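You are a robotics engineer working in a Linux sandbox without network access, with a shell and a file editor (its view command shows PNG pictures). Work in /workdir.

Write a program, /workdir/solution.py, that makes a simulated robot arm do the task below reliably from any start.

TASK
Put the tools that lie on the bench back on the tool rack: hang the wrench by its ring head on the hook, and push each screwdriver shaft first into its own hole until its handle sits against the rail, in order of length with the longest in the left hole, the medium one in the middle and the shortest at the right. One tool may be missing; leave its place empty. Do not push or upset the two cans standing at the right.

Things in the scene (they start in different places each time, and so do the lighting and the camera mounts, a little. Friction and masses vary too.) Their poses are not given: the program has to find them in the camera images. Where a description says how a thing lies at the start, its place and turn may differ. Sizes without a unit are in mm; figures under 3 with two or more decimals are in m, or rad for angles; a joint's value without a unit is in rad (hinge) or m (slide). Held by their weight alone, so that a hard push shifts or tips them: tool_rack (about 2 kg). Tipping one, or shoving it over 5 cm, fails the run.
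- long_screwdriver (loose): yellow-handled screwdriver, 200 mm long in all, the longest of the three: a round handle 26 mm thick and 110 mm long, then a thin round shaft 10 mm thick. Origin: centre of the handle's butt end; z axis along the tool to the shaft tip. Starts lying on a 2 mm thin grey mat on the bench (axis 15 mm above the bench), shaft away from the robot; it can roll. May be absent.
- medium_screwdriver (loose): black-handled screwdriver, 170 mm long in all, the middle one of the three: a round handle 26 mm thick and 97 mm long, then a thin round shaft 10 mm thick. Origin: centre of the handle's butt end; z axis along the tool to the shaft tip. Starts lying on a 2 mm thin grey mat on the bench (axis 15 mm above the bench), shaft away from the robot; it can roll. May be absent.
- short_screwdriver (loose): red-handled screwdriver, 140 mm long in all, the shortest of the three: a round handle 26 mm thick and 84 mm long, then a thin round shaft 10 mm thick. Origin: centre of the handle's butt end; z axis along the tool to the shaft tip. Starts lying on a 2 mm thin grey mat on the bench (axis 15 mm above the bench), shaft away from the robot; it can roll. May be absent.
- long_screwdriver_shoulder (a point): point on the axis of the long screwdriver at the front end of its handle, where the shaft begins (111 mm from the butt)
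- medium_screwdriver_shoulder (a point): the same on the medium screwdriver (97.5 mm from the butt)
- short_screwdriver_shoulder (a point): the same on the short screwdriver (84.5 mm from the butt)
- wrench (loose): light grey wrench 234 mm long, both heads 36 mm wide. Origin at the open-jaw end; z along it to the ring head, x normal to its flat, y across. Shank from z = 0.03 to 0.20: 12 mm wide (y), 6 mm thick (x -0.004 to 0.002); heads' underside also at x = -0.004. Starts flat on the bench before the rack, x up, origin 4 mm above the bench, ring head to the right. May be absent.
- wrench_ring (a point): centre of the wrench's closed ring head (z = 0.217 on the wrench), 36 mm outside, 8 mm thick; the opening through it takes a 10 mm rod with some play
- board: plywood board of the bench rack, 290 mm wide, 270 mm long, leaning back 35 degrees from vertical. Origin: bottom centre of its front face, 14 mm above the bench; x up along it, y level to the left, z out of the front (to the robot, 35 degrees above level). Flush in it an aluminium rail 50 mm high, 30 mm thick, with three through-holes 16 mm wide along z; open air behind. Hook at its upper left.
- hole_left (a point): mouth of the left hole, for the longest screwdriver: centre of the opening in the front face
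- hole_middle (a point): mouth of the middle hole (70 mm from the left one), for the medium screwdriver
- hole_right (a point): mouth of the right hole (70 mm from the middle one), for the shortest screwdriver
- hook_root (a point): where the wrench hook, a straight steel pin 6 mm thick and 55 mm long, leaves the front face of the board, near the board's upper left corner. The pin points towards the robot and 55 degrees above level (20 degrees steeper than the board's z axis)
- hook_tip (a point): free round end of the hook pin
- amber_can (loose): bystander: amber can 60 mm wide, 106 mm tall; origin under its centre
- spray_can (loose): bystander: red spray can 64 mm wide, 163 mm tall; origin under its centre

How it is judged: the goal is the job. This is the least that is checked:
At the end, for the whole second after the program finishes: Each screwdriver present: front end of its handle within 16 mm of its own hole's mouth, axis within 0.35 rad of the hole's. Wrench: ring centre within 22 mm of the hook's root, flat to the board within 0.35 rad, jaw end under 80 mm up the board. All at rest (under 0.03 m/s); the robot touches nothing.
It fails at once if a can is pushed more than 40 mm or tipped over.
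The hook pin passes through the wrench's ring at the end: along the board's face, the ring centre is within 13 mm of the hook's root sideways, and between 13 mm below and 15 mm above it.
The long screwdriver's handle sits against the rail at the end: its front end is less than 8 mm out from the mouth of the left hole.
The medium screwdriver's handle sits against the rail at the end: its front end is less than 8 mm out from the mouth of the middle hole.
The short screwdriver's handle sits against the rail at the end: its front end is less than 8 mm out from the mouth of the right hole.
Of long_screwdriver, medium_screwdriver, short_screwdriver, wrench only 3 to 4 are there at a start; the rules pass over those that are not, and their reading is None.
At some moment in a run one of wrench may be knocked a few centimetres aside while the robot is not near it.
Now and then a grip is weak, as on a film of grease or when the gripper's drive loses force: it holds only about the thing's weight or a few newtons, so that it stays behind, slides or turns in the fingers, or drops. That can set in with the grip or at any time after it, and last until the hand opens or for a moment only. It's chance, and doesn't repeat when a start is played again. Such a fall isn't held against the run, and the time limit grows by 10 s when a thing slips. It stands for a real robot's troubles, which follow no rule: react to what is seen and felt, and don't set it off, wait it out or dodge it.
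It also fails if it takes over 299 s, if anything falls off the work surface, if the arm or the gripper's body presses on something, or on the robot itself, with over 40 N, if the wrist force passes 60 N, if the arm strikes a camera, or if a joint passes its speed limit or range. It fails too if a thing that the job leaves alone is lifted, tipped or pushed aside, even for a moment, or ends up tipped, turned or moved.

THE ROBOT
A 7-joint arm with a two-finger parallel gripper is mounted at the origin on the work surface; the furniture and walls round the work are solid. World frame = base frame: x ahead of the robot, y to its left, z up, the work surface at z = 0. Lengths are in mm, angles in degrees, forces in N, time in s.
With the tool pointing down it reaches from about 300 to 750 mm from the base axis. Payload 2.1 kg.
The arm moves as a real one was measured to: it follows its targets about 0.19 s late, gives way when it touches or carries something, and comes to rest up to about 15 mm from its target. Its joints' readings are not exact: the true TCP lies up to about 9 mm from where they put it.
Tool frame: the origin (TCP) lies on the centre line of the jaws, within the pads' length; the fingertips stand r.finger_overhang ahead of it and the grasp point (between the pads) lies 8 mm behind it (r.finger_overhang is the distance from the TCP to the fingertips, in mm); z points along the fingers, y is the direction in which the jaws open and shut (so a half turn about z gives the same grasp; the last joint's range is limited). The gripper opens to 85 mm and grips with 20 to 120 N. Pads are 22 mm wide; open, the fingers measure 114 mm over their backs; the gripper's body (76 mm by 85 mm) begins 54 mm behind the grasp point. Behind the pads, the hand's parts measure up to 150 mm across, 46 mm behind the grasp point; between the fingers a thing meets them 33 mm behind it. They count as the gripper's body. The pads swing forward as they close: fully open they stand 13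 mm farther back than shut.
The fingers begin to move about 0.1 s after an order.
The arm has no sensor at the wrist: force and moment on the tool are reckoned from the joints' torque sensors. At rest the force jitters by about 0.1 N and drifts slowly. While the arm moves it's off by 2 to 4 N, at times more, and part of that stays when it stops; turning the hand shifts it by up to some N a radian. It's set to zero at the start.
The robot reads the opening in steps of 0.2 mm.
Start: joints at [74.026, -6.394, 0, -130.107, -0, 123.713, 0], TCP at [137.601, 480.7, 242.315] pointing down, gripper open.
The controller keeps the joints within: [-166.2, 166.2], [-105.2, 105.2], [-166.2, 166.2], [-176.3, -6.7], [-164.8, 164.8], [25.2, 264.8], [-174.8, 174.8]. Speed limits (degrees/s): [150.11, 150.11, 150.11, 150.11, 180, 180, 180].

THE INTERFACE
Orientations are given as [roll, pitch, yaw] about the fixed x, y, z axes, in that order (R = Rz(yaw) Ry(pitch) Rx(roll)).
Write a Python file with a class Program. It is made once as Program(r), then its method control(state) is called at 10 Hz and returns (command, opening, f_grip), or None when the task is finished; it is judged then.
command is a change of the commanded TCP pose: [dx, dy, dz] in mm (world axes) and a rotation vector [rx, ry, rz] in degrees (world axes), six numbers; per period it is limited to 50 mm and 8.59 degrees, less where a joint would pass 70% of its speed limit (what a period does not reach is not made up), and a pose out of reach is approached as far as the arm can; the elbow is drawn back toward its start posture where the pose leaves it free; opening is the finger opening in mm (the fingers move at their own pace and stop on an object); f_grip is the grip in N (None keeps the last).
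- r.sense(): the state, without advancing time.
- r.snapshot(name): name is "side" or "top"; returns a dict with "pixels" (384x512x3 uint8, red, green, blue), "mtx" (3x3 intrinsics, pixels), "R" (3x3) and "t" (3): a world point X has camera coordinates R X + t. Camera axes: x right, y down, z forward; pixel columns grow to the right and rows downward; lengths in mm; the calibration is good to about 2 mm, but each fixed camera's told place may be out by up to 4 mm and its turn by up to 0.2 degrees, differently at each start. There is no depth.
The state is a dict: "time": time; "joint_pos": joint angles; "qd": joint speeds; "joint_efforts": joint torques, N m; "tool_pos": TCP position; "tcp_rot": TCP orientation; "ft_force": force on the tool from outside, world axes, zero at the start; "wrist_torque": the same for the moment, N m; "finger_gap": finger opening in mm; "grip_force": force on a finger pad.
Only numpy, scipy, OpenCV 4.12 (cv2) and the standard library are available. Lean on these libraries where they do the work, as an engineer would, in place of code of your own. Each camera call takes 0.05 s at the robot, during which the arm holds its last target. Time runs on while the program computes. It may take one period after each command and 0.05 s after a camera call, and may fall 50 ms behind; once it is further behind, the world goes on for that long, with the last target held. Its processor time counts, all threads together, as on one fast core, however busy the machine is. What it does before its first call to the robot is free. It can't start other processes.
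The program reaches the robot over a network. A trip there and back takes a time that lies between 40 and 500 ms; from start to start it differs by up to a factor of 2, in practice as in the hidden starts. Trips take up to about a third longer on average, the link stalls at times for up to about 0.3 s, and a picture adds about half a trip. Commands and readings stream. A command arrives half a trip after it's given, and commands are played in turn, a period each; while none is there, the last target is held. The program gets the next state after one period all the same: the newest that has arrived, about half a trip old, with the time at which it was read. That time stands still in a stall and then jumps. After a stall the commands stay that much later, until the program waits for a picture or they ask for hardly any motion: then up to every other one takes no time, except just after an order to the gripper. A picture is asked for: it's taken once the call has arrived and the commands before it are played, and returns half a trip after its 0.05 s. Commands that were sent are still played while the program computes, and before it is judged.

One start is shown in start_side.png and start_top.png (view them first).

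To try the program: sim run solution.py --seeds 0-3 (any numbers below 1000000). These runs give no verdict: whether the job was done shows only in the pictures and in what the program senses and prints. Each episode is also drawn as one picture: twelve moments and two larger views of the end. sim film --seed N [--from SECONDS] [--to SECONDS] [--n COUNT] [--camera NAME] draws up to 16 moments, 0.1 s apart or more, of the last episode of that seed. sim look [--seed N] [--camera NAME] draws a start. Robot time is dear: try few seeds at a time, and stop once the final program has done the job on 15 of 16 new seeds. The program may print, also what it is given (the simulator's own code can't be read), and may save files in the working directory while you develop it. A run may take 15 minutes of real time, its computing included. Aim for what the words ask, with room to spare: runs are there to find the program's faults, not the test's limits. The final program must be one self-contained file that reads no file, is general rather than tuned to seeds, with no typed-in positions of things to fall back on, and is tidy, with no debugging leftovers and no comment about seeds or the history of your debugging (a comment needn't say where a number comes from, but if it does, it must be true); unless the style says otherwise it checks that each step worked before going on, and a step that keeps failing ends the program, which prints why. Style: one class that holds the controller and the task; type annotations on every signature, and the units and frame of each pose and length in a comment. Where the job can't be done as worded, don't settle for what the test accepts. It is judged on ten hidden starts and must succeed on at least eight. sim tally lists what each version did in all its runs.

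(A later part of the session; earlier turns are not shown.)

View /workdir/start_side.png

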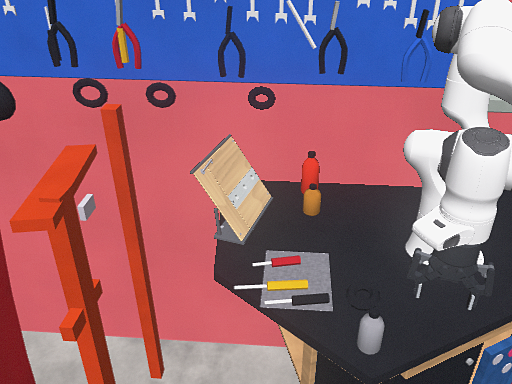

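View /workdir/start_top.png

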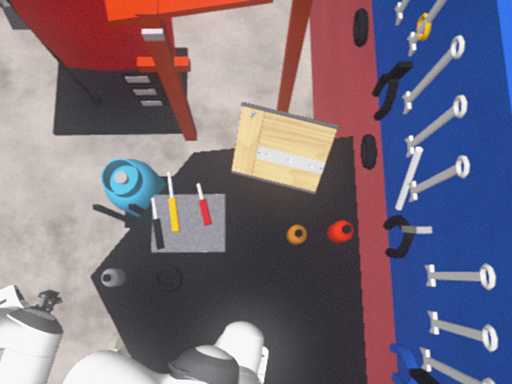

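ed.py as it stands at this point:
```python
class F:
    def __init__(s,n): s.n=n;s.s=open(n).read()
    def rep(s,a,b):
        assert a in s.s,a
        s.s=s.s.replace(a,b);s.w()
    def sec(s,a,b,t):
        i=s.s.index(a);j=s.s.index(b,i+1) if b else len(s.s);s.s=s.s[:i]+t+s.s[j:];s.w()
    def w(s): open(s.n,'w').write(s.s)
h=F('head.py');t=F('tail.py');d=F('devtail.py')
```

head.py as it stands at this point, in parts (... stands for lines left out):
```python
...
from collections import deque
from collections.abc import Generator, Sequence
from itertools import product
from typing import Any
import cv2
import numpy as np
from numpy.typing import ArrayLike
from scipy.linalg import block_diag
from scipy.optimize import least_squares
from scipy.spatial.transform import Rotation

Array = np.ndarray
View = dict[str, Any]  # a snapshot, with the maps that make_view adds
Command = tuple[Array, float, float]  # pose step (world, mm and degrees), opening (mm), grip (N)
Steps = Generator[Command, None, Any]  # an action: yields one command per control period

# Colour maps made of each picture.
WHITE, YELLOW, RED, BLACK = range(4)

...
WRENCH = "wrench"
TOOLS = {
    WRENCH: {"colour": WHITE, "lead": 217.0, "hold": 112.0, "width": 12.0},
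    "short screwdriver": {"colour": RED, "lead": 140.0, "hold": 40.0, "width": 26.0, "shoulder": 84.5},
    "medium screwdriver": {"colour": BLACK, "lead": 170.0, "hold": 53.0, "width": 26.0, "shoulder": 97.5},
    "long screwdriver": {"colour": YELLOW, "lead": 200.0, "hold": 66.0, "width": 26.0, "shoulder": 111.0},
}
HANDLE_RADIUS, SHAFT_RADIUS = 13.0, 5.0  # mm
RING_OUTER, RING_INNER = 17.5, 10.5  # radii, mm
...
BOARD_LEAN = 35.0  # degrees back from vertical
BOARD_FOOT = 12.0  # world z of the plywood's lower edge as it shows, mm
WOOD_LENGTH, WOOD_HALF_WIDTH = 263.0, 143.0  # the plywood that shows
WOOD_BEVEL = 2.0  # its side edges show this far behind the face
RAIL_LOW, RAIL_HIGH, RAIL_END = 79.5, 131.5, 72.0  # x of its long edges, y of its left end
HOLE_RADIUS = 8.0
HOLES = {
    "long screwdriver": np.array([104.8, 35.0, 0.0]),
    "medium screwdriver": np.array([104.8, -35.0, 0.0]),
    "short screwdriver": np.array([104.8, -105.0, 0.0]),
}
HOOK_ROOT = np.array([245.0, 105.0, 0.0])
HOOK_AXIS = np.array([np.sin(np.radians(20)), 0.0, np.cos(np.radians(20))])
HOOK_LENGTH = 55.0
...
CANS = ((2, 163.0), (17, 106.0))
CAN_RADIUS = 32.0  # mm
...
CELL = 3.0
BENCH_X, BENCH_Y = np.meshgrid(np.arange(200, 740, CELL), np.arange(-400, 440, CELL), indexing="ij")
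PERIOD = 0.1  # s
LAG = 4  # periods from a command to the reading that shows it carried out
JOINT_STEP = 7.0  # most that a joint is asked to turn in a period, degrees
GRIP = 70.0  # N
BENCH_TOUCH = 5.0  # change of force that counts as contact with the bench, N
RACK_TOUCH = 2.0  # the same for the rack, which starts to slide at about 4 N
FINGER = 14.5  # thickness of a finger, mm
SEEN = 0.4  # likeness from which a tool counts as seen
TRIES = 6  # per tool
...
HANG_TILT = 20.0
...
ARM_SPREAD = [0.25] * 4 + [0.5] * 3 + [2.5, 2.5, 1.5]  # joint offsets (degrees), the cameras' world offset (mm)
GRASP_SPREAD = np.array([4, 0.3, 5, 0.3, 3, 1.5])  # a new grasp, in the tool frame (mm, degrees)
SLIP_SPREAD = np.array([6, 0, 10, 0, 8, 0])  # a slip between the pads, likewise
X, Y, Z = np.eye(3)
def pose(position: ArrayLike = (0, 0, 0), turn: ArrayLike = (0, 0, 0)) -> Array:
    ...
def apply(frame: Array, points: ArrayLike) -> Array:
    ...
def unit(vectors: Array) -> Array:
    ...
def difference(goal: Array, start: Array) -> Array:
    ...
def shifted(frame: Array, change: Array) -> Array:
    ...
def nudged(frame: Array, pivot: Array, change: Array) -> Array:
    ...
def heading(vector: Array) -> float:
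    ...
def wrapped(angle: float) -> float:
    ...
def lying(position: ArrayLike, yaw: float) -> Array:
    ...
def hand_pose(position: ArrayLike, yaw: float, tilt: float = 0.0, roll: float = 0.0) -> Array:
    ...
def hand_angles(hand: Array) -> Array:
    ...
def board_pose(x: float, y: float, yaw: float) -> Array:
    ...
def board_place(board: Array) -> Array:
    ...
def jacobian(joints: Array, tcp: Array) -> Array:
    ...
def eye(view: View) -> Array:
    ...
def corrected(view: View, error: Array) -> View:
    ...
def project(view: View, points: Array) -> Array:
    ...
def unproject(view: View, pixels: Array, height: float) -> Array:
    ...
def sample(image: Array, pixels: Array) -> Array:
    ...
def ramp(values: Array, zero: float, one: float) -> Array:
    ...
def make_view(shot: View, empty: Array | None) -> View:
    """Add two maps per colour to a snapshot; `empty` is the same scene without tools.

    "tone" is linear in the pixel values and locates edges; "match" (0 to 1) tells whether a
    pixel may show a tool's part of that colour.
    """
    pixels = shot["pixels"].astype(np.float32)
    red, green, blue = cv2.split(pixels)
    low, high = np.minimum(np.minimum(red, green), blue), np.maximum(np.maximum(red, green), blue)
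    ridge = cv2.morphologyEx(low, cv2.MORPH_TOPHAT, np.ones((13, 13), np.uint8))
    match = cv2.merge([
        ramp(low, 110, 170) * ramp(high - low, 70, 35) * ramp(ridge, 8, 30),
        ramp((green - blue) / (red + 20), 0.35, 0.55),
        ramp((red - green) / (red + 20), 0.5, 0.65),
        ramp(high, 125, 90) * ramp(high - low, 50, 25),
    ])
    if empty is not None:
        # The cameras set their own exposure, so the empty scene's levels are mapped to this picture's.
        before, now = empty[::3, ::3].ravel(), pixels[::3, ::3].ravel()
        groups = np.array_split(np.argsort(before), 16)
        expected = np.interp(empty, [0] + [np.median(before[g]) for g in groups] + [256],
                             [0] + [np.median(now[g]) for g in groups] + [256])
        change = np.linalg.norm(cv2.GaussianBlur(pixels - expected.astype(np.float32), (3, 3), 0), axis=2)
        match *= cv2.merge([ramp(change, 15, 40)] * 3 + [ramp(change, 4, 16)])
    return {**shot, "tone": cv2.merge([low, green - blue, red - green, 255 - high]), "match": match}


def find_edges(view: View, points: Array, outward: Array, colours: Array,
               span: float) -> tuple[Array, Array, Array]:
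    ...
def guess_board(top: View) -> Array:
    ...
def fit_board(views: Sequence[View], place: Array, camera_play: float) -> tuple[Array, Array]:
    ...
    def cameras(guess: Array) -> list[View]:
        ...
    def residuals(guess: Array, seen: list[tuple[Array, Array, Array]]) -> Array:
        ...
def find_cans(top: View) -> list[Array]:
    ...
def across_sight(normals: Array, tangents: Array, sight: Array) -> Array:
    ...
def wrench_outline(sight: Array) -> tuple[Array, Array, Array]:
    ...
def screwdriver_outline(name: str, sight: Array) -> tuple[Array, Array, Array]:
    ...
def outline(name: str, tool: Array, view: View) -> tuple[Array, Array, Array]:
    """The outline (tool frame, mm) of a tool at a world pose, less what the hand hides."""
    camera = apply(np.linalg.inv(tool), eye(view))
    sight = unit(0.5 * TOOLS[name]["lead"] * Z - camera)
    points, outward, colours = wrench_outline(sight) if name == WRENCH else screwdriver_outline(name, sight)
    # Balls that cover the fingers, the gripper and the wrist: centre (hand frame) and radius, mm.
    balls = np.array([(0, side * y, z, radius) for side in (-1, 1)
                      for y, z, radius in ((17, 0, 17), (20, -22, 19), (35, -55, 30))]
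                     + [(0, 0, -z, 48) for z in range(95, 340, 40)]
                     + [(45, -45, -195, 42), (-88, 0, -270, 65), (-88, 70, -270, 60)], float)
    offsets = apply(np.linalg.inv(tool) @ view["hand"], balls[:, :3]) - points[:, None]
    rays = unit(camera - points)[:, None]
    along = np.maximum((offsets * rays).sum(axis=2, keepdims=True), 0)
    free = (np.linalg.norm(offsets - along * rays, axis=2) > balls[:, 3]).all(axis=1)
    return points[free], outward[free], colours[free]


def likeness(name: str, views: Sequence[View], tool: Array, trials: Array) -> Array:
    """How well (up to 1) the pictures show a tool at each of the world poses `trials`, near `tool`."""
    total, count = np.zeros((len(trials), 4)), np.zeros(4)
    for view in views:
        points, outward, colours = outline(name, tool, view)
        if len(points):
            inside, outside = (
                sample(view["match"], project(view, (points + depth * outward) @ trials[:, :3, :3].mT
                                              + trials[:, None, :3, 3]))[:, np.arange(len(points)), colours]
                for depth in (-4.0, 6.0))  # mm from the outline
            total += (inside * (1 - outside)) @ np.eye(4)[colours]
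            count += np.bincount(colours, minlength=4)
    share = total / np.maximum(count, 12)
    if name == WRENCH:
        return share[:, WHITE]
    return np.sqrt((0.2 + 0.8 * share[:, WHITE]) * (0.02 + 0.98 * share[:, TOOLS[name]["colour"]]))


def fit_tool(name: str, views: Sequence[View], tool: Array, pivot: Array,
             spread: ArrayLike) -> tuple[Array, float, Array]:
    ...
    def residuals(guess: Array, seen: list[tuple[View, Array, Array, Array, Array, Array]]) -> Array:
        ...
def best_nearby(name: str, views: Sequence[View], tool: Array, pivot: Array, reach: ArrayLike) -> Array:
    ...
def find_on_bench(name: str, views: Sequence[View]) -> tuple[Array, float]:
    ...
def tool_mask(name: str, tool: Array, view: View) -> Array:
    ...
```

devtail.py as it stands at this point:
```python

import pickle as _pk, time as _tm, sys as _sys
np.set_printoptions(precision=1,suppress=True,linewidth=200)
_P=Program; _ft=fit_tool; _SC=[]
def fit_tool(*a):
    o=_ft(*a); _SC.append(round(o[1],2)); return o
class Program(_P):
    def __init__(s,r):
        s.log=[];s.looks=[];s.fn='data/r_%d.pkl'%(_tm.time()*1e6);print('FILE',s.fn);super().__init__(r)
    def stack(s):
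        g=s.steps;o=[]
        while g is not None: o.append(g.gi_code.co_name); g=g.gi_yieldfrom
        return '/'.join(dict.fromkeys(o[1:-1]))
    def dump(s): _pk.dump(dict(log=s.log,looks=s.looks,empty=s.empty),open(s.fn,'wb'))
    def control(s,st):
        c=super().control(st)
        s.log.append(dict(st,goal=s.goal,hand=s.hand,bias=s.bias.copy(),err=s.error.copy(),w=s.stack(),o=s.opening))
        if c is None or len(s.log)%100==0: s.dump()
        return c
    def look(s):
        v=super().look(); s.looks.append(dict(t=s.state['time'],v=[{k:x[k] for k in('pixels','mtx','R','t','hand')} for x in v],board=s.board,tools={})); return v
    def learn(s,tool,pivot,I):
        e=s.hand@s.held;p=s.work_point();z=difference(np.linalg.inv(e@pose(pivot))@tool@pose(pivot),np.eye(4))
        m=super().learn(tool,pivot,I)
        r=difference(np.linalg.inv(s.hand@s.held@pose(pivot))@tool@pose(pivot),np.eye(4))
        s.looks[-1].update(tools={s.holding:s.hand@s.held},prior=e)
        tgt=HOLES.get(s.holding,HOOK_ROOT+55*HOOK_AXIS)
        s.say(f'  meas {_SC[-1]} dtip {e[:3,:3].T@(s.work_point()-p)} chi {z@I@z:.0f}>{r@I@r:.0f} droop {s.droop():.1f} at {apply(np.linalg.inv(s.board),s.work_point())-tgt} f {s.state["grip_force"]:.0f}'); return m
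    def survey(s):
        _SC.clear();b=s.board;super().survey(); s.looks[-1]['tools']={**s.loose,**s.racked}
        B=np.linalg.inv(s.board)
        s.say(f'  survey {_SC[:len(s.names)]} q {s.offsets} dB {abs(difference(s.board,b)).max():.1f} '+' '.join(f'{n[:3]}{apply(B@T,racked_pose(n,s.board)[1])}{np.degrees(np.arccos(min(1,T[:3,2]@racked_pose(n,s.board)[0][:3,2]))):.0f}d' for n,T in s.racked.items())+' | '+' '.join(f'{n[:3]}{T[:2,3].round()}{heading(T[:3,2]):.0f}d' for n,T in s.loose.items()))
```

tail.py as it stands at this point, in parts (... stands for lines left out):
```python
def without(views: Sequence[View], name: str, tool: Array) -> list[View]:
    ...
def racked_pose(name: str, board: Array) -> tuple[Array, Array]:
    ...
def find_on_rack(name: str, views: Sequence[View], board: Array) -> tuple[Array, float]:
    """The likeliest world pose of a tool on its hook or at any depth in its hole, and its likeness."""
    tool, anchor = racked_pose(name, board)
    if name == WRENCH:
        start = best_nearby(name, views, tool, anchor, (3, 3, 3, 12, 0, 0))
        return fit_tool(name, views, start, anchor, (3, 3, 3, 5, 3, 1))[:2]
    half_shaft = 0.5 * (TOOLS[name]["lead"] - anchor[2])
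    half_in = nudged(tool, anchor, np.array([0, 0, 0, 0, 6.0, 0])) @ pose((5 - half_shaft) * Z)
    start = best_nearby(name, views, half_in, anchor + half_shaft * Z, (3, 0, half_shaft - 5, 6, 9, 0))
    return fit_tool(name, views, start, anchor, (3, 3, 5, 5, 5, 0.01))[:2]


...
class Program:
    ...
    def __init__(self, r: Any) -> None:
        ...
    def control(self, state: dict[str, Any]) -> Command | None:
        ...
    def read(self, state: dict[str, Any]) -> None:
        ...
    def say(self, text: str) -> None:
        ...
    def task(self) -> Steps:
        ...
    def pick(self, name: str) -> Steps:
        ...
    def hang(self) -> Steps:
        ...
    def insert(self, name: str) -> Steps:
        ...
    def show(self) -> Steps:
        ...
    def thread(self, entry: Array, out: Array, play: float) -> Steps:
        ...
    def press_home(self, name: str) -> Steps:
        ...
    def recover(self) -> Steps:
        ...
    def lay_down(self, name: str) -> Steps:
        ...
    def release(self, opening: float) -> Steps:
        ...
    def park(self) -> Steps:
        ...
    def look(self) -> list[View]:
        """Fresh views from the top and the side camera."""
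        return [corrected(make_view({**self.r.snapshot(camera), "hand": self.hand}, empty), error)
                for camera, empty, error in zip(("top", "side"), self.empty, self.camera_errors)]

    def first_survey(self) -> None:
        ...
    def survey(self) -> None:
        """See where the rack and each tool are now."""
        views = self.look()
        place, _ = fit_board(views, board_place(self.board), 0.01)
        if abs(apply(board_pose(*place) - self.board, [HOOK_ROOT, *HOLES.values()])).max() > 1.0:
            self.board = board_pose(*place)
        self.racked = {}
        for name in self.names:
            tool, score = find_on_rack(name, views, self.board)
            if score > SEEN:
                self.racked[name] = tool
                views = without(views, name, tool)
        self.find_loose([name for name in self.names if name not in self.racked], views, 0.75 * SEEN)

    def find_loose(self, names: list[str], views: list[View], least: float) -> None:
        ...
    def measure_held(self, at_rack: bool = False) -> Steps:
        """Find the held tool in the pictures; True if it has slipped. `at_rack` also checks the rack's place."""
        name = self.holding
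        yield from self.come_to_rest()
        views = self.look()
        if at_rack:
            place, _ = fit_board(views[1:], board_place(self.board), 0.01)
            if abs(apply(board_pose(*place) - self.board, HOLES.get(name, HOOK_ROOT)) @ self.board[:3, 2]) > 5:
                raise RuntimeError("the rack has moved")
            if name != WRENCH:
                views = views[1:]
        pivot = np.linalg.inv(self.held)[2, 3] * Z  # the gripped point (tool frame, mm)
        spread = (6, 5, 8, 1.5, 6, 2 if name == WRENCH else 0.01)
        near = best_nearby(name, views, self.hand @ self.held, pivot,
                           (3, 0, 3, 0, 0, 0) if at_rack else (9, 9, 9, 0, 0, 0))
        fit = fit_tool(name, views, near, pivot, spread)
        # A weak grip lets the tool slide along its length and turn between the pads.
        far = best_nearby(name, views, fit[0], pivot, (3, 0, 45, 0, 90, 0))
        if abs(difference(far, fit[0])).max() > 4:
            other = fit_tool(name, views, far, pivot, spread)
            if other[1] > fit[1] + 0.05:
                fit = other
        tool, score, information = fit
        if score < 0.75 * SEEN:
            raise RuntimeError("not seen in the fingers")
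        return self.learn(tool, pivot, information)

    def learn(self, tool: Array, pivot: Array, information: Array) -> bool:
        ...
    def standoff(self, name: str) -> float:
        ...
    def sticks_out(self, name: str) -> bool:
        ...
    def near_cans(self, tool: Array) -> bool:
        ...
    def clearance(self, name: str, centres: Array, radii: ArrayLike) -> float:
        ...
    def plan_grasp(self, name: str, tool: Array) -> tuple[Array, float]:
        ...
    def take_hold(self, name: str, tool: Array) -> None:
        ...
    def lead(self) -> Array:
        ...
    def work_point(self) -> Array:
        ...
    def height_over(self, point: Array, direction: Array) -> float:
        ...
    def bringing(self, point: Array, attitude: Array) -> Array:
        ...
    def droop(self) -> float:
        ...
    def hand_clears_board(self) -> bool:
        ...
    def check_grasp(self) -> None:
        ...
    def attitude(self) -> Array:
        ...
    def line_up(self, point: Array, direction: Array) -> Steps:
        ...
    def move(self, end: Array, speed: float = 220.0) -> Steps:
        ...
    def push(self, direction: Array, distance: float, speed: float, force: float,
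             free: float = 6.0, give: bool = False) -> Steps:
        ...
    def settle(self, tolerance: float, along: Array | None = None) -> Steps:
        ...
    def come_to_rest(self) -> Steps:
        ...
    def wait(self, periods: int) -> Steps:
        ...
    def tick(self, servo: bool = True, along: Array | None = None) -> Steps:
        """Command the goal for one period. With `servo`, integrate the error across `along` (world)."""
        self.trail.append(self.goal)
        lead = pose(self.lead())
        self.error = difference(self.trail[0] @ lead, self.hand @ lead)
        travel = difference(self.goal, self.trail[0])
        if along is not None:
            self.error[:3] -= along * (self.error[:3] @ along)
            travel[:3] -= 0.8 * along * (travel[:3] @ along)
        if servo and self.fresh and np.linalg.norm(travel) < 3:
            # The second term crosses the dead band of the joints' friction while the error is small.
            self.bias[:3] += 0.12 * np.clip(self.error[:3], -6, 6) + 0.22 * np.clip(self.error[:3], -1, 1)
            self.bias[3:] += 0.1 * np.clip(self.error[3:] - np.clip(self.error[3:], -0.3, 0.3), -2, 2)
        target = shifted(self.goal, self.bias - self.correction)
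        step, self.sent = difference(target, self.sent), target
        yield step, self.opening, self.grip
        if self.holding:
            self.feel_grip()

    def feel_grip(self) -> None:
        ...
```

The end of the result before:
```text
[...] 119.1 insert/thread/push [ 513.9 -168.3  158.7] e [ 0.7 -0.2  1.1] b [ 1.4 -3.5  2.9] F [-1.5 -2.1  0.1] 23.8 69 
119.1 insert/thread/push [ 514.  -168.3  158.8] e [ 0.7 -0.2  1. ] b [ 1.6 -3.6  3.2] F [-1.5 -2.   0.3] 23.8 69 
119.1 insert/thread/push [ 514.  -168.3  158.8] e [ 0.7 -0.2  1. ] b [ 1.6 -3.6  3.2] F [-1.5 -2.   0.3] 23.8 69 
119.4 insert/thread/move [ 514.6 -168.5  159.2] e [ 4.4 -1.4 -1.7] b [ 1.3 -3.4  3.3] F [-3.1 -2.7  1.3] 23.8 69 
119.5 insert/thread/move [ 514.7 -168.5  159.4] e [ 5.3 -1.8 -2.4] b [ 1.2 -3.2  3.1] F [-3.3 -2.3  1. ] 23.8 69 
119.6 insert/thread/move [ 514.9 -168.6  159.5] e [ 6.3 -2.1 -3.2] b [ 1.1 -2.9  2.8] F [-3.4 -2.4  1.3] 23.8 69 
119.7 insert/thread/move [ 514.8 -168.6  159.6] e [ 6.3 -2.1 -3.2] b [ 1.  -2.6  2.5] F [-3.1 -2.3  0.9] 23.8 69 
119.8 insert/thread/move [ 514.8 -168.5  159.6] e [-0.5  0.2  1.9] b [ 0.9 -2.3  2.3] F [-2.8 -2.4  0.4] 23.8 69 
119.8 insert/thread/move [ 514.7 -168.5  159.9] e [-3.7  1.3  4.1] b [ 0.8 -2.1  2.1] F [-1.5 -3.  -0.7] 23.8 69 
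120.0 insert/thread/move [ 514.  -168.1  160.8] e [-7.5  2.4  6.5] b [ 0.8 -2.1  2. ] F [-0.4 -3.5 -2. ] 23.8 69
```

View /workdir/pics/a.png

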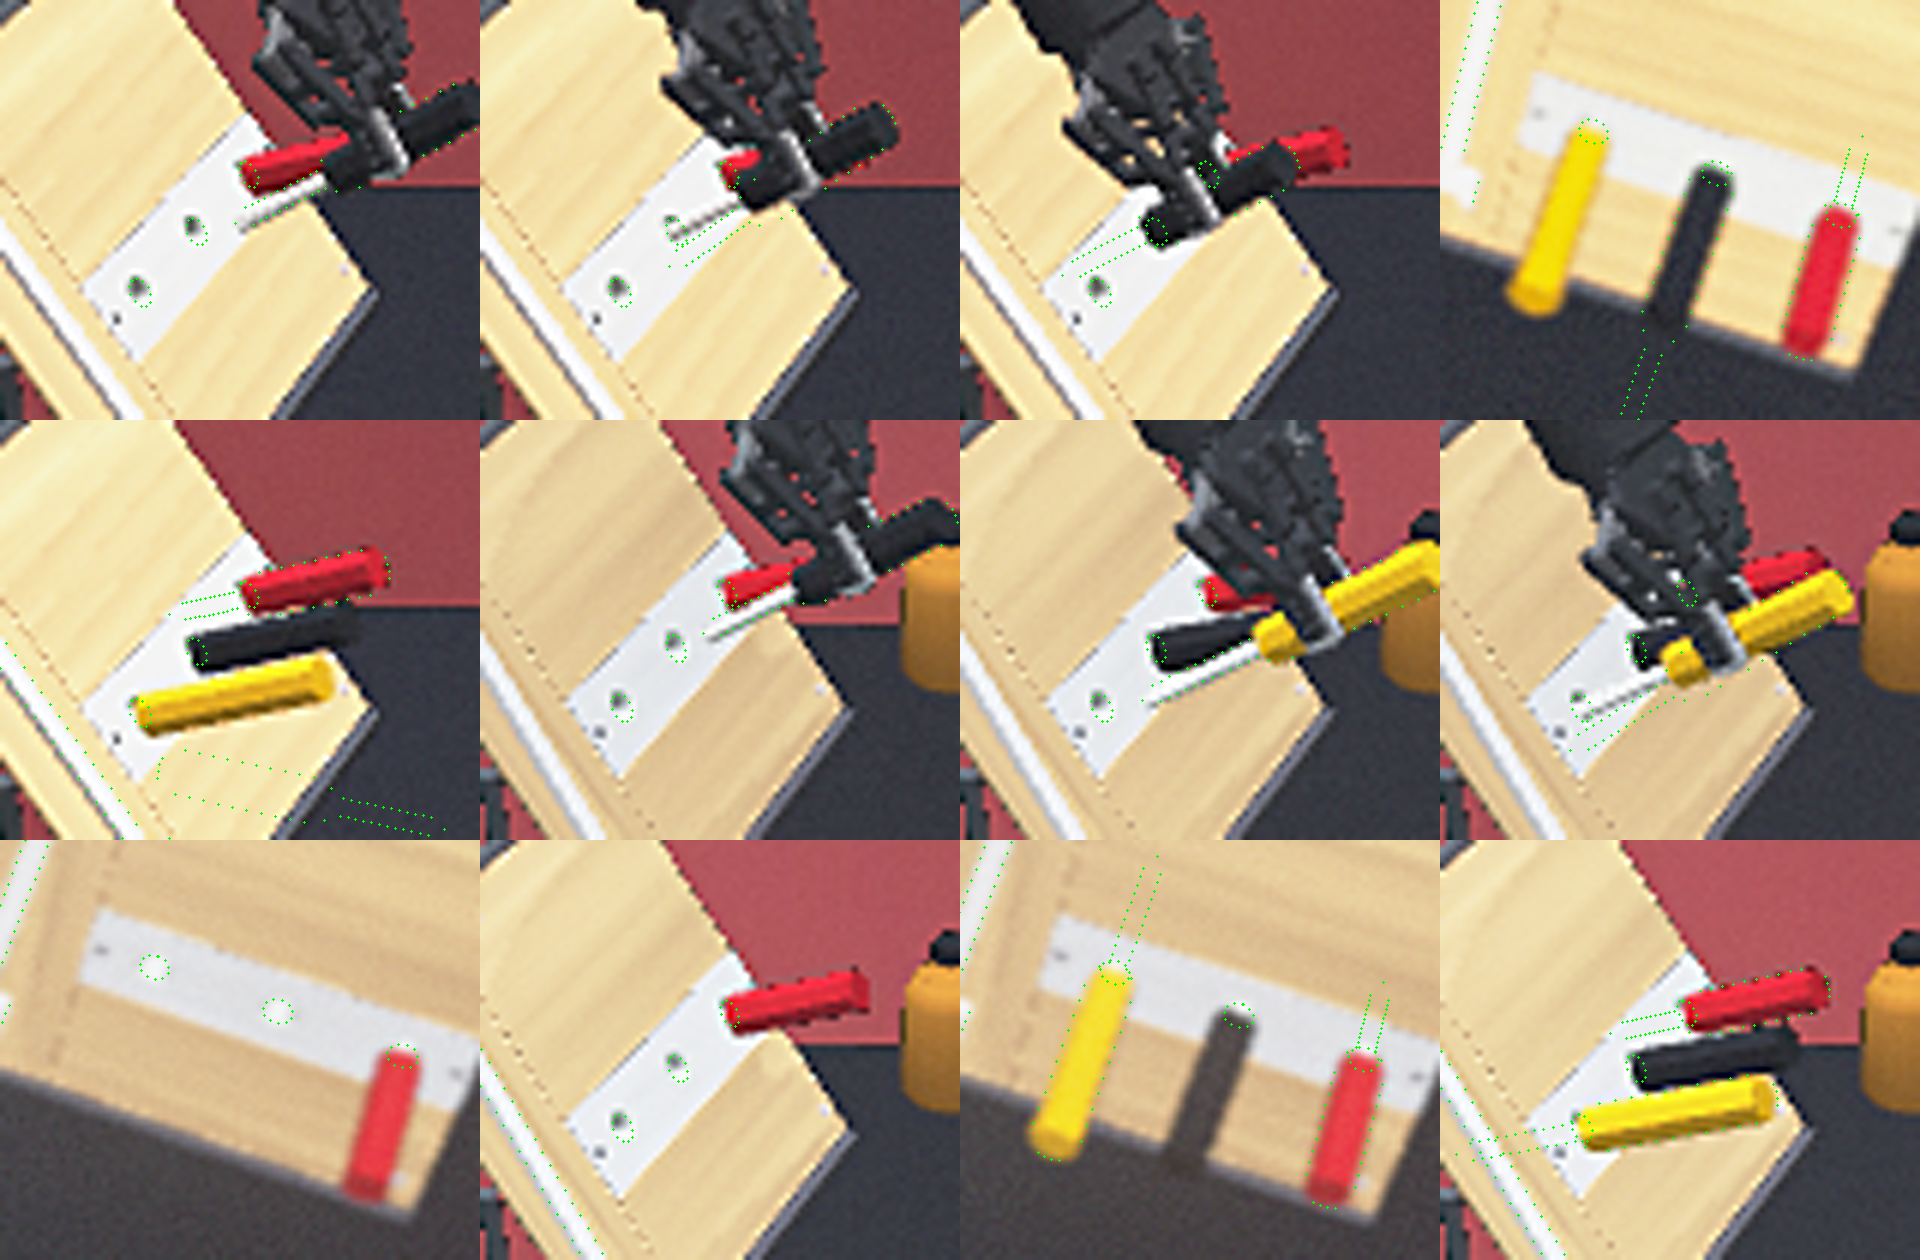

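```bash
cd /workdir; cat > rp.py <<'E'
import sys,pickle,numpy as np,cv2
cv2.setNumThreads(1)
exec(open('head.py').read()+open('tail.py').read()+open('devtail.py').read())
class R:
    def sense(s): return d['log'][0]
    def snapshot(s,n): return s.L['v'][n=='side']
class Q(Program):
    def come_to_rest(s): yield from ()
for sd in sys.argv[1:]:
    d=pickle.load(open(f'data/run{sd}.pkl','rb'));r=R();p=Q(r);r.L=L0=d['looks'][0];p.first_survey();last=False
    for i,L in enumerate(d['looks'][1:]):
        r.L=dict(v=[dict(v,R=w['R'],t=w['t']) for v,w in zip(L['v'],L0['v'])]);p.read([x for x in d['log'] if x['time']==L['t']][0])
        try:
          if 'prior' in L:
            if not last:
                p.holding,=L['tools'];p.held=np.linalg.inv(L['v'][0]['hand'])@L['prior'];p.covariance=block_diag(p.covariance[:-6,:-6],np.diag(GRASP_SPREAD**2))
            w=[x for x in d['log'] if x['time']<L['t']][-1]['w']
            list(p.measure_held(not('show' in w or w.startswith('hang/meas'))));last=True
            nx=d['looks'][i+2]['t'] if i+2<len(d['looks']) else 999
            seg=[x for x in d['log'] if L['t']<x['time']<nx]
            if any(x['w'].endswith('insert/thread/push') for x in seg):
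                P=[]
                for x in seg: p.read(x);P.append(apply(np.linalg.inv(p.board),p.work_point())-HOLES[p.holding])
                P=np.array(P);print('   ENTRY',sd,p.holding[:4],'IN ' if P[:,2].min()<-6 else 'hit',P[np.argmax(P[:,2]<max(P[:,2].min()+1,1))])
          elif L['tools']: last=False;p.holding=None;p.survey()
        except RuntimeError as e: print(L['t'],e)
        if len(p.racked)==len(p.names):break
E
export OMP_NUM_THREADS=1; python3 rp.py 5 6 | grep ENTRY
python3 - <<'E'
from ed import *
h.rep('''    return {**shot, "tone": cv2.merge([low,''','''    # Metal is told by its lack of colour as well as by its brightness, so that its shaded side counts too.
    metal = 0.6 * np.minimum(low, 150) + 0.4 * low - 1.5 * (high - low)
    return {**shot, "tone": cv2.merge([metal,''')
h.rep('''less what the hand hides."""''','''less what the hand or the board hides."""''')
h.rep('''    return points[free], outward''','''    if view["board"] is not None:
        to_board = np.linalg.inv(view["board"]) @ tool
        local, origin = apply(to_board, points), apply(to_board, camera)
        x, y, _ = (origin + (local - origin) * origin[2] / (origin[2] - local[:, 2:])).T  # seen against the face
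        before_board = (0 < x) & (x < WOOD_LENGTH) & (abs(y) < WOOD_HALF_WIDTH)
        before_rail = before_board & (RAIL_LOW - 4 < x) & (x < RAIL_HIGH + 4) & (y < RAIL_END + 4)
        free &= ~(before_board & (local[:, 2] < -5)) & ~(before_rail & (colours == WHITE))
    return points[free], outward''')
h.sec("    share = total /","def fit_tool",'''    body = total[:, TOOLS[name]["colour"]] / max(count[TOOLS[name]["colour"]], 12)
    if name == WRENCH:
        return body
    shaft = (total[:, WHITE] + 6 * body) / (count[WHITE] + 6)  # a hidden shaft counts as the handle does
    return np.sqrt((0.2 + 0.8 * shaft) * (0.02 + 0.98 * body))


''')
h.rep("# a snapshot, with the maps that make_view adds","# a snapshot, the world poses of the hand and the board, and make_view's maps")
t.rep('''        return [corrected(make_view({**self.r.snapshot(camera), "hand": self.hand}, empty), error)''','''        scene = {"hand": self.hand, "board": self.board if self.names else None}
        return [corrected(make_view({**self.r.snapshot(camera), **scene}, empty), error)''')
t.sec("    half_shaft = 0.5","    return fit_tool(name, views, start, anchor, (3, 3, 5",'''    # It sags in the hole, and may stick out of it.
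    trials = np.array([nudged(tool, anchor, np.array([-3, 0, 0, swing, sag, 0])) @ pose(-out * Z)
                       for swing, sag, out in product((-5, 0, 5), (6, 10, 14, 20),
                                                      np.arange(0, TOOLS[name]["lead"] - anchor[2], 3))])
    start = trials[np.argmax(likeness(name, views, tool, trials))]
''')
t.rep("fit[1] + 0.05","fit[1] + 0.08")
t.rep("            if score > SEEN:\n                self.racked","            if score > 1.4 * SEEN:\n                self.racked")
t.sec("            # The second term","            self.bias[3:] +=",'''            self.bias[:3] += 0.13 * np.clip(self.error[:3], -8, 8)
            if np.linalg.norm(self.jacobian[:3] @ self.state["qd"]) < 4:  # mm/s: stuck in the joints' friction
                self.bias[:3] += 0.2 * np.clip(self.error[:3], -1, 1)
''')
E
python3 rp.py 5 6 | cut -c1-230
```

```text
   ENTRY 5 shor IN  [-0.5  0.1  0.7]
   ENTRY 5 medi hit [-0.4  0.1  1.1]
   ENTRY 5 medi hit [-1.  -3.8  1.5]
   ENTRY 5 medi hit [-1.1  3.8  0.6]
   ENTRY 5 medi IN  [ 1.4 -1.1 -0.4]
   ENTRY 5 long hit [-0.7 -0.6  2.1]
   ENTRY 5 long IN  [0.6 0.3 0.1]
   ENTRY 6 shor IN  [-0.6  0.3  0.1]
   ENTRY 6 medi hit [-0.8 -0.1  2. ]
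   ENTRY 6 medi IN  [-0.6 -2.1  0.9]
   ENTRY 6 long hit [-0.5 -0.   0.2]
   ENTRY 6 long IN  [ 0.7  1.2 -0.1]
FILE data/r_1799218258766114.pkl
  0.0 s  On the bench: wrench, short screwdriver, medium screwdriver, long screwdriver.
 16.8 s    meas 0.96 dtip [-1.   0.9  6.3] chi 190>0 droop -22.3 at [-134.8   -1.2  129.7] f 68
 19.9 s    meas 0.91 dtip [-0.  -2.6 -0.9] chi 95>1 droop -22.8 at [ 2.5 -0.  26.9] f 69
 25.5 s    meas 0.86 dtip [ 0.  -0.1  0.2] chi 3>1 droop -22.7 at [ -5.   -0.1 -13.8] f 69
 32.9 s    survey [0.95, 0.06, 0.08, 0.06] q [ 0.2 -0.1  0.2 -0.1  0.6 -0.2  0.3  1.1 -2.   0.2] dB 0.0 wre[242.  105.6   5.6]0d | lon[360. 178.]6d sho[404. 117.]-7d med[360. 234.]7d
 46.0 s    meas 0.9 dtip [ 2.7  0.  -0.1] chi 64>0 droop 6.3 at [-29.7 229.5 104.4] f 69
 48.8 s    meas 0.75 dtip [-0.6 -2.8 -0.5] chi 19>1 droop 5.9 at [-46.7 226.6  99.9] f 69
 52.5 s    meas 0.58 dtip [-0.2  0.2  0.7] chi 6>0 droop 5.7 at [-98.7 132.3 143.6] f 69
 56.9 s    meas 0.68 dtip [-0.5  0.3 -0.7] chi 9>4 droop 6.1 at [-96.9 309.3 129.4] f 69
 61.6 s    meas 0.93 dtip [-0.7 -0.8  0.3] chi 11>2 droop 6.3 at [-6.   4.6 32.4] f 69
   ENTRY 5 shor IN  [-1.3  0.3  0.4]
 67.1 s    meas 0.88 dtip [ 0.   0.1 -0.1] chi 1>0 droop 6.4 at [ -0.8  -0.1 -15.6] f 69
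 70.6 s    meas 0.83 dtip [-0.  -0.2  0.1] chi 1>1 droop 6.4 at [ -2.4   0.1 -54.6] f 69
 77.0 s    survey [0.94, 0.78, 0.11, 0.06] q [ 0.1 -0.   0.3  0.   0.7 -0.6  0.   0.8 -1.3  1.3] dB 0.0 wre[241.8 106.    6. ]0d sho[ 102.5 -104.9    1.8]13d | lon[361. 178.]6d med[360. 234.]7d
 90.1 s    meas 0.75 dtip [2.8 0.  0.2] chi 38>0 droop 5.3 at [-21.2 158.6  89.9] f 69
 93.6 s    meas 0.48 dtip [-1.1  0.1  0.1] chi 13>1 droop 5.6 at [-98.4 255.5 118.8] f 69
 97.7 s    meas 0.9 dtip [ 0.1 -0.   0.2] chi 1>0 droop 5.7 at [-5.8  3.4 32.4] f 69
   ENTRY 5 medi hit [-1.4  0.4  1.1]
103.8 s    meas 0.88 dtip [ 0.1 -0.   0.2] chi 2>1 droop 5.5 at [ 0.1 -2.2 23.3] f 69
   ENTRY 5 medi hit [-1.9 -3.5  1.5]
109.5 s    meas 0.9 dtip [-0.1 -0.   0.2] chi 1>0 droop 5.5 at [-1.2  4.5 24.4] f 69
   ENTRY 5 medi hit [-2.4  4.1  0.7]
115.1 s    meas 0.89 dtip [ 0.2  0.  -0. ] chi 1>1 droop 5.4 at [ 1.1  1.1 23.1] f 69
   ENTRY 5 medi IN  [ 0.1 -0.8 -0.2]
120.0 s    meas 0.91 dtip [-0.1 -0.1  0.2] chi 3>2 droop 5.5 at [  1.4  -0.4 -14.4] f 69
123.8 s    meas 0.88 dtip [ 0.  0. -0.] chi 1>0 droop 5.5 at [  0.6  -1.3 -71.7] f 69
130.0 s    survey [0.94, 0.77, 0.65, 0.06] q [ 0.2 -0.   0.3  0.1  0.7 -0.6  0.2  0.3 -1.7  1.1] dB 0.0 wre[241.7 106.    6. ]0d sho[ 102.7 -104.7    1.9]13d med[102.2 -34.5   2.4]12d | lon[360. 178.]6d
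133.1 s    survey [0.94, 0.77, 0.66, 0.06] q [ 0.2 -0.   0.3  0.1  0.7 -0.6  0.2  0.3 -1.7  1.1] dB 0.0 wre[241.8 106.1   6. ]0d sho[ 102.7 -104.8    1.8]13d med[102.2 -34.5   2.4]12d | lon[360. 178.]6d
135.9 s    survey [0.95, 0.77, 0.65, 0.06] q [ 0.2 -0.   0.3  0.1  0.7 -0.6  0.2  0.3 -1.7  1.1] dB 0.0 wre[241.8 106.    5.9]0d sho[ 102.6 -104.8    1.9]13d med[102.2 -34.4   2.4]12d | lon[360. 178.]6d
138.7 s    survey [0.95, 0.78, 0.65, 0.06] q [ 0.2 -0.   0.3  0.1  0.7 -0.6  0.2  0.3 -1.7  1.1] dB 0.0 wre[241.8 105.9   5.9]0d sho[ 102.7 -104.8    1.8]13d med[102.2 -34.5   2.4]12d | lon[360. 178.]6d
141.6 s    survey [0.94, 0.78, 0.66, 0.06] q [ 0.2 -0.   0.3  0.1  0.7 -0.6  0.2  0.3 -1.7  1.1] dB 0.0 wre[241.8 105.9   5.9]0d sho[ 102.6 -104.9    1.8]13d med[102.3 -34.5   2.4]12d | lon[360. 178.]6d
144.5 s    survey [0.95, 0.78, 0.65, 0.06] q [ 0.2 -0.   0.3  0.1  0.7 -0.6  0.2  0.3 -1.7  1.1] dB 0.0 wre[241.8 106.    5.9]0d sho[ 102.7 -104.9    1.8]13d med[102.3 -34.4   2.4]12d | lon[360. 178.]6d
157.4 s    meas 0.92 dtip [-3.3 -0.1 -0.1] chi 119>0 droop 6.2 at [-15.8  89.1  74.7] f 70
160.9 s    meas 0.62 dtip [-0.2 -1.8  0.2] chi 33>10 droop 6.6 at [-104.2  199.1  112.1] f 70
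164.8 s    meas 0.91 dtip [0.7 0.1 0.1] chi 11>4 droop 6.2 at [-6.1  2.1 32.3] f 70
   ENTRY 5 long hit [-1.9 -0.4  1.9]
170.1 s    meas 0.91 dtip [ 0.2 -0.   0.1] chi 4>2 droop 6.0 at [ 0.   2.5 24.3] f 70
   ENTRY 5 long IN  [-0.8  0.5  0.1]
175.3 s    meas 0.91 dtip [0.  0.  0.1] chi 1>0 droop 6.0 at [  0.8   0.7 -15.2] f 70
180.1 s    meas 0.89 dtip [-0.1  0.  -0.1] chi 1>1 droop 6.0 at [ -2.2   0.9 -87.2] f 70
186.5 s    survey [0.94, 0.77, 0.65, 0.64] q [ 0.2  0.   0.2  0.1  0.8 -0.8 -0.   0.3 -1.4  1.2] dB 0.5 wre[241.8 105.6   6. ]0d sho[ 102.1 -104.8    2.7]13d med[101.8 -34.6   2.8]12d lon[103.6  35.1   8.8]12d | 
FILE data/r_1799218269760000.pkl
  0.0 s  On the bench: wrench, short screwdriver, medium screwdriver, long screwdriver.
 17.4 s    meas 0.96 dtip [-2.6  0.2  2.8] chi 193>0 droop -23.0 at [-138.8   -0.9  128.8] f 68
 20.6 s    meas 0.9 dtip [ 1.3 -2.9 -0.1] chi 104>2 droop -23.5 at [ 3.3  0.7 28. ] f 69
 26.1 s    meas 0.9 dtip [ 0.2 -0.2  0.2] chi 4>1 droop -23.5 at [ -5.4   0.3 -14.1] f 68
 33.4 s    survey [0.95, 0.06, 0.07, 0.06] q [ 0.2 -0.3  0.4 -0.1  0.5 -0.3  0.2  0.6 -2.3 -0.3] dB 0.0 wre[241.5 106.    5.5]5d | lon[370. 192.]10d sho[342. 245.]9d med[385. 103.]24d
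 46.9 s    meas 0.88 dtip [1.4 1.  2.4] chi 57>0 droop 5.9 at [-34.  226.4 101.6] f 69
 50.0 s    meas 0.76 dtip [-0.  -1.9  0.3] chi 9>1 droop 5.4 at [-46.4 225.   95.5] f 69
 53.9 s    meas 0.7 dtip [-1.3  0.7  0.4] chi 17>1 droop 5.7 at [-101.   128.6  143.4] f 69
 58.3 s    meas 0.71 dtip [ 0.1 -0.1 -0.5] chi 2>1 droop 5.5 at [-97.5 313.2 126.9] f 69
 62.7 s    meas 0.93 dtip [-0.7 -0.1 -0. ] chi 13>2 droop 5.5 at [-6.   4.9 32.2] f 69
   ENTRY 6 shor IN  [-1.5  0.6 -0.2]
 68.0 s    meas 0.75 dtip [ 0.3  0.2 -0.4] chi 27>16 droop 5.9 at [ -0.6  -0.3 -15.2] f 69
 71.0 s    meas 0.9 dtip [-0.1 -0.1  0.1] chi 1>1 droop 5.9 at [ -2.2  -0.2 -55. ] f 69
 77.4 s    survey [0.95, 0.72, 0.08, 0.06] q [ 0.1 -0.3  0.4 -0.1  0.8 -0.5  0.1  0.1 -1.4  0.4] dB 0.0 wre[241.4 106.1   5.6]5d sho[ 102.4 -105.3    4.4]11d | lon[370. 192.]10d med[385. 103.]24d
 80.6 s    survey [0.95, 0.73, 0.08, 0.06] q [ 0.1 -0.3  0.4 -0.1  0.8 -0.5  0.1  0.1 -1.4  0.4] dB 0.0 wre[241.4 106.1   5.5]5d sho[ 102.3 -105.3    4.2]11d | lon[370. 192.]10d med[385. 103.]24d
 94.1 s    survey [0.96, 0.75, 0.14, 0.06] q [ 0.1 -0.3  0.4 -0.1  0.8 -0.5  0.1  0.1 -1.4  0.4] dB 0.8 wre[241.5 106.2   5.7]5d sho[ 101.6 -105.3    3. ]11d | lon[370. 192.]10d med[385. 103.]24d
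107.5 s    meas 0.78 dtip [ 1.1 -0.3  0.3] chi 4>0 droop 5.6 at [-21.2 159.8  88.8] f 69
111.0 s    meas 0.49 dtip [-0.2 -0.3  0.9] chi 4>1 droop 5.8 at [-99.6 254.6 119.6] f 69
115.1 s    meas 0.88 dtip [ 0.1  0.  -0.1] chi 1>0 droop 5.7 at [-5.9  3.3 32.5] f 69
   ENTRY 6 medi hit [-2.2 -0.4  1.7]
120.9 s    meas 0.84 dtip [ 0.  -0.1  0.3] chi 2>1 droop 5.6 at [-0.6 -1.2 24.8] f 69
   ENTRY 6 medi IN  [-2.2 -2.4  0.8]
126.2 s    meas 0.91 dtip [-0.1  0.  -0.1] chi 1>0 droop 5.7 at [ -0.7  -2.9 -13.4] f 69
130.0 s    meas 0.92 dtip [ 0.1 -0.   0.1] chi 3>1 droop 5.5 at [ -2.4  -2.5 -71.2] f 69
136.3 s    survey [0.95, 0.72, 0.66, 0.06] q [ 0.1 -0.2  0.4 -0.   0.8 -0.5  0.1 -0.  -1.1  0.2] dB 0.0 wre[241.4 106.2   5.7]5d sho[ 101.3 -105.5    2.8]12d med[101.6 -34.7   3.2]13d | lon[370. 192.]10d
139.3 s    survey [0.95, 0.73, 0.67, 0.06] q [ 0.1 -0.2  0.4 -0.   0.8 -0.5  0.1 -0.  -1.1  0.2] dB 0.0 wre[241.4 106.2   5.8]5d sho[ 101.3 -105.5    2.9]12d med[101.6 -34.6   3.1]13d | lon[370. 192.]10d
142.1 s    survey [0.95, 0.73, 0.68, 0.06] q [ 0.1 -0.2  0.4 -0.   0.8 -0.5  0.1 -0.  -1.1  0.2] dB 0.0 wre[241.5 106.2   5.8]5d sho[ 101.2 -105.6    2.9]12d med[101.7 -34.5   3.5]13d | lon[370. 192.]10d
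144.9 s    survey [0.95, 0.73, 0.69, 0.06] q [ 0.1 -0.2  0.4 -0.   0.8 -0.5  0.1 -0.  -1.1  0.2] dB 0.0 wre[241.5 106.2   5.8]5d sho[ 101.3 -105.6    2.7]12d med[101.6 -34.6   3.3]13d | lon[370. 192.]10d
157.6 s    meas 0.88 dtip [ 4.1 -0.   1.9] chi 76>0 droop 3.9 at [-7.  89.1 75.9] f 69
161.0 s    meas 0.67 dtip [-0.1 -0.2 -0.4] chi 4>0 droop 3.9 at [-97.4 199.4 110.1] f 69
165.2 s    meas 0.94 dtip [ 0.1  0.  -0.1] chi 1>0 droop 3.9 at [-6.2  2.5 32.2] f 69
   ENTRY 6 long hit [-3.  -0.3  0.9]
171.0 s    meas 0.94 dtip [ 0.1 -0.  -0.2] chi 1>1 droop 3.9 at [ 0.3  3.9 22.3] f 69
   ENTRY 6 long IN  [-1.1  1.  -0.1]
176.2 s    meas 0.97 dtip [ 0.1 -0.   0.2] chi 1>1 droop 3.8 at [ -0.9   2.2 -15.6] f 69
180.6 s    meas 0.96 dtip [ 0. -0.  0.] chi 1>0 droop 3.9 at [ -2.2   1.6 -87.6] f 69
187.1 s    survey [0.95, 0.73, 0.63, 0.66] q [ 0.1 -0.2  0.4 -0.   0.8 -0.5  0.1 -0.2 -1.3  0.3] dB 0.0 wre[241.5 106.3   5.9]5d sho[ 101.2 -105.6    3. ]12d med[101.6 -34.5   4.1]12d lon[101.8  34.9   5.1]13d |
```

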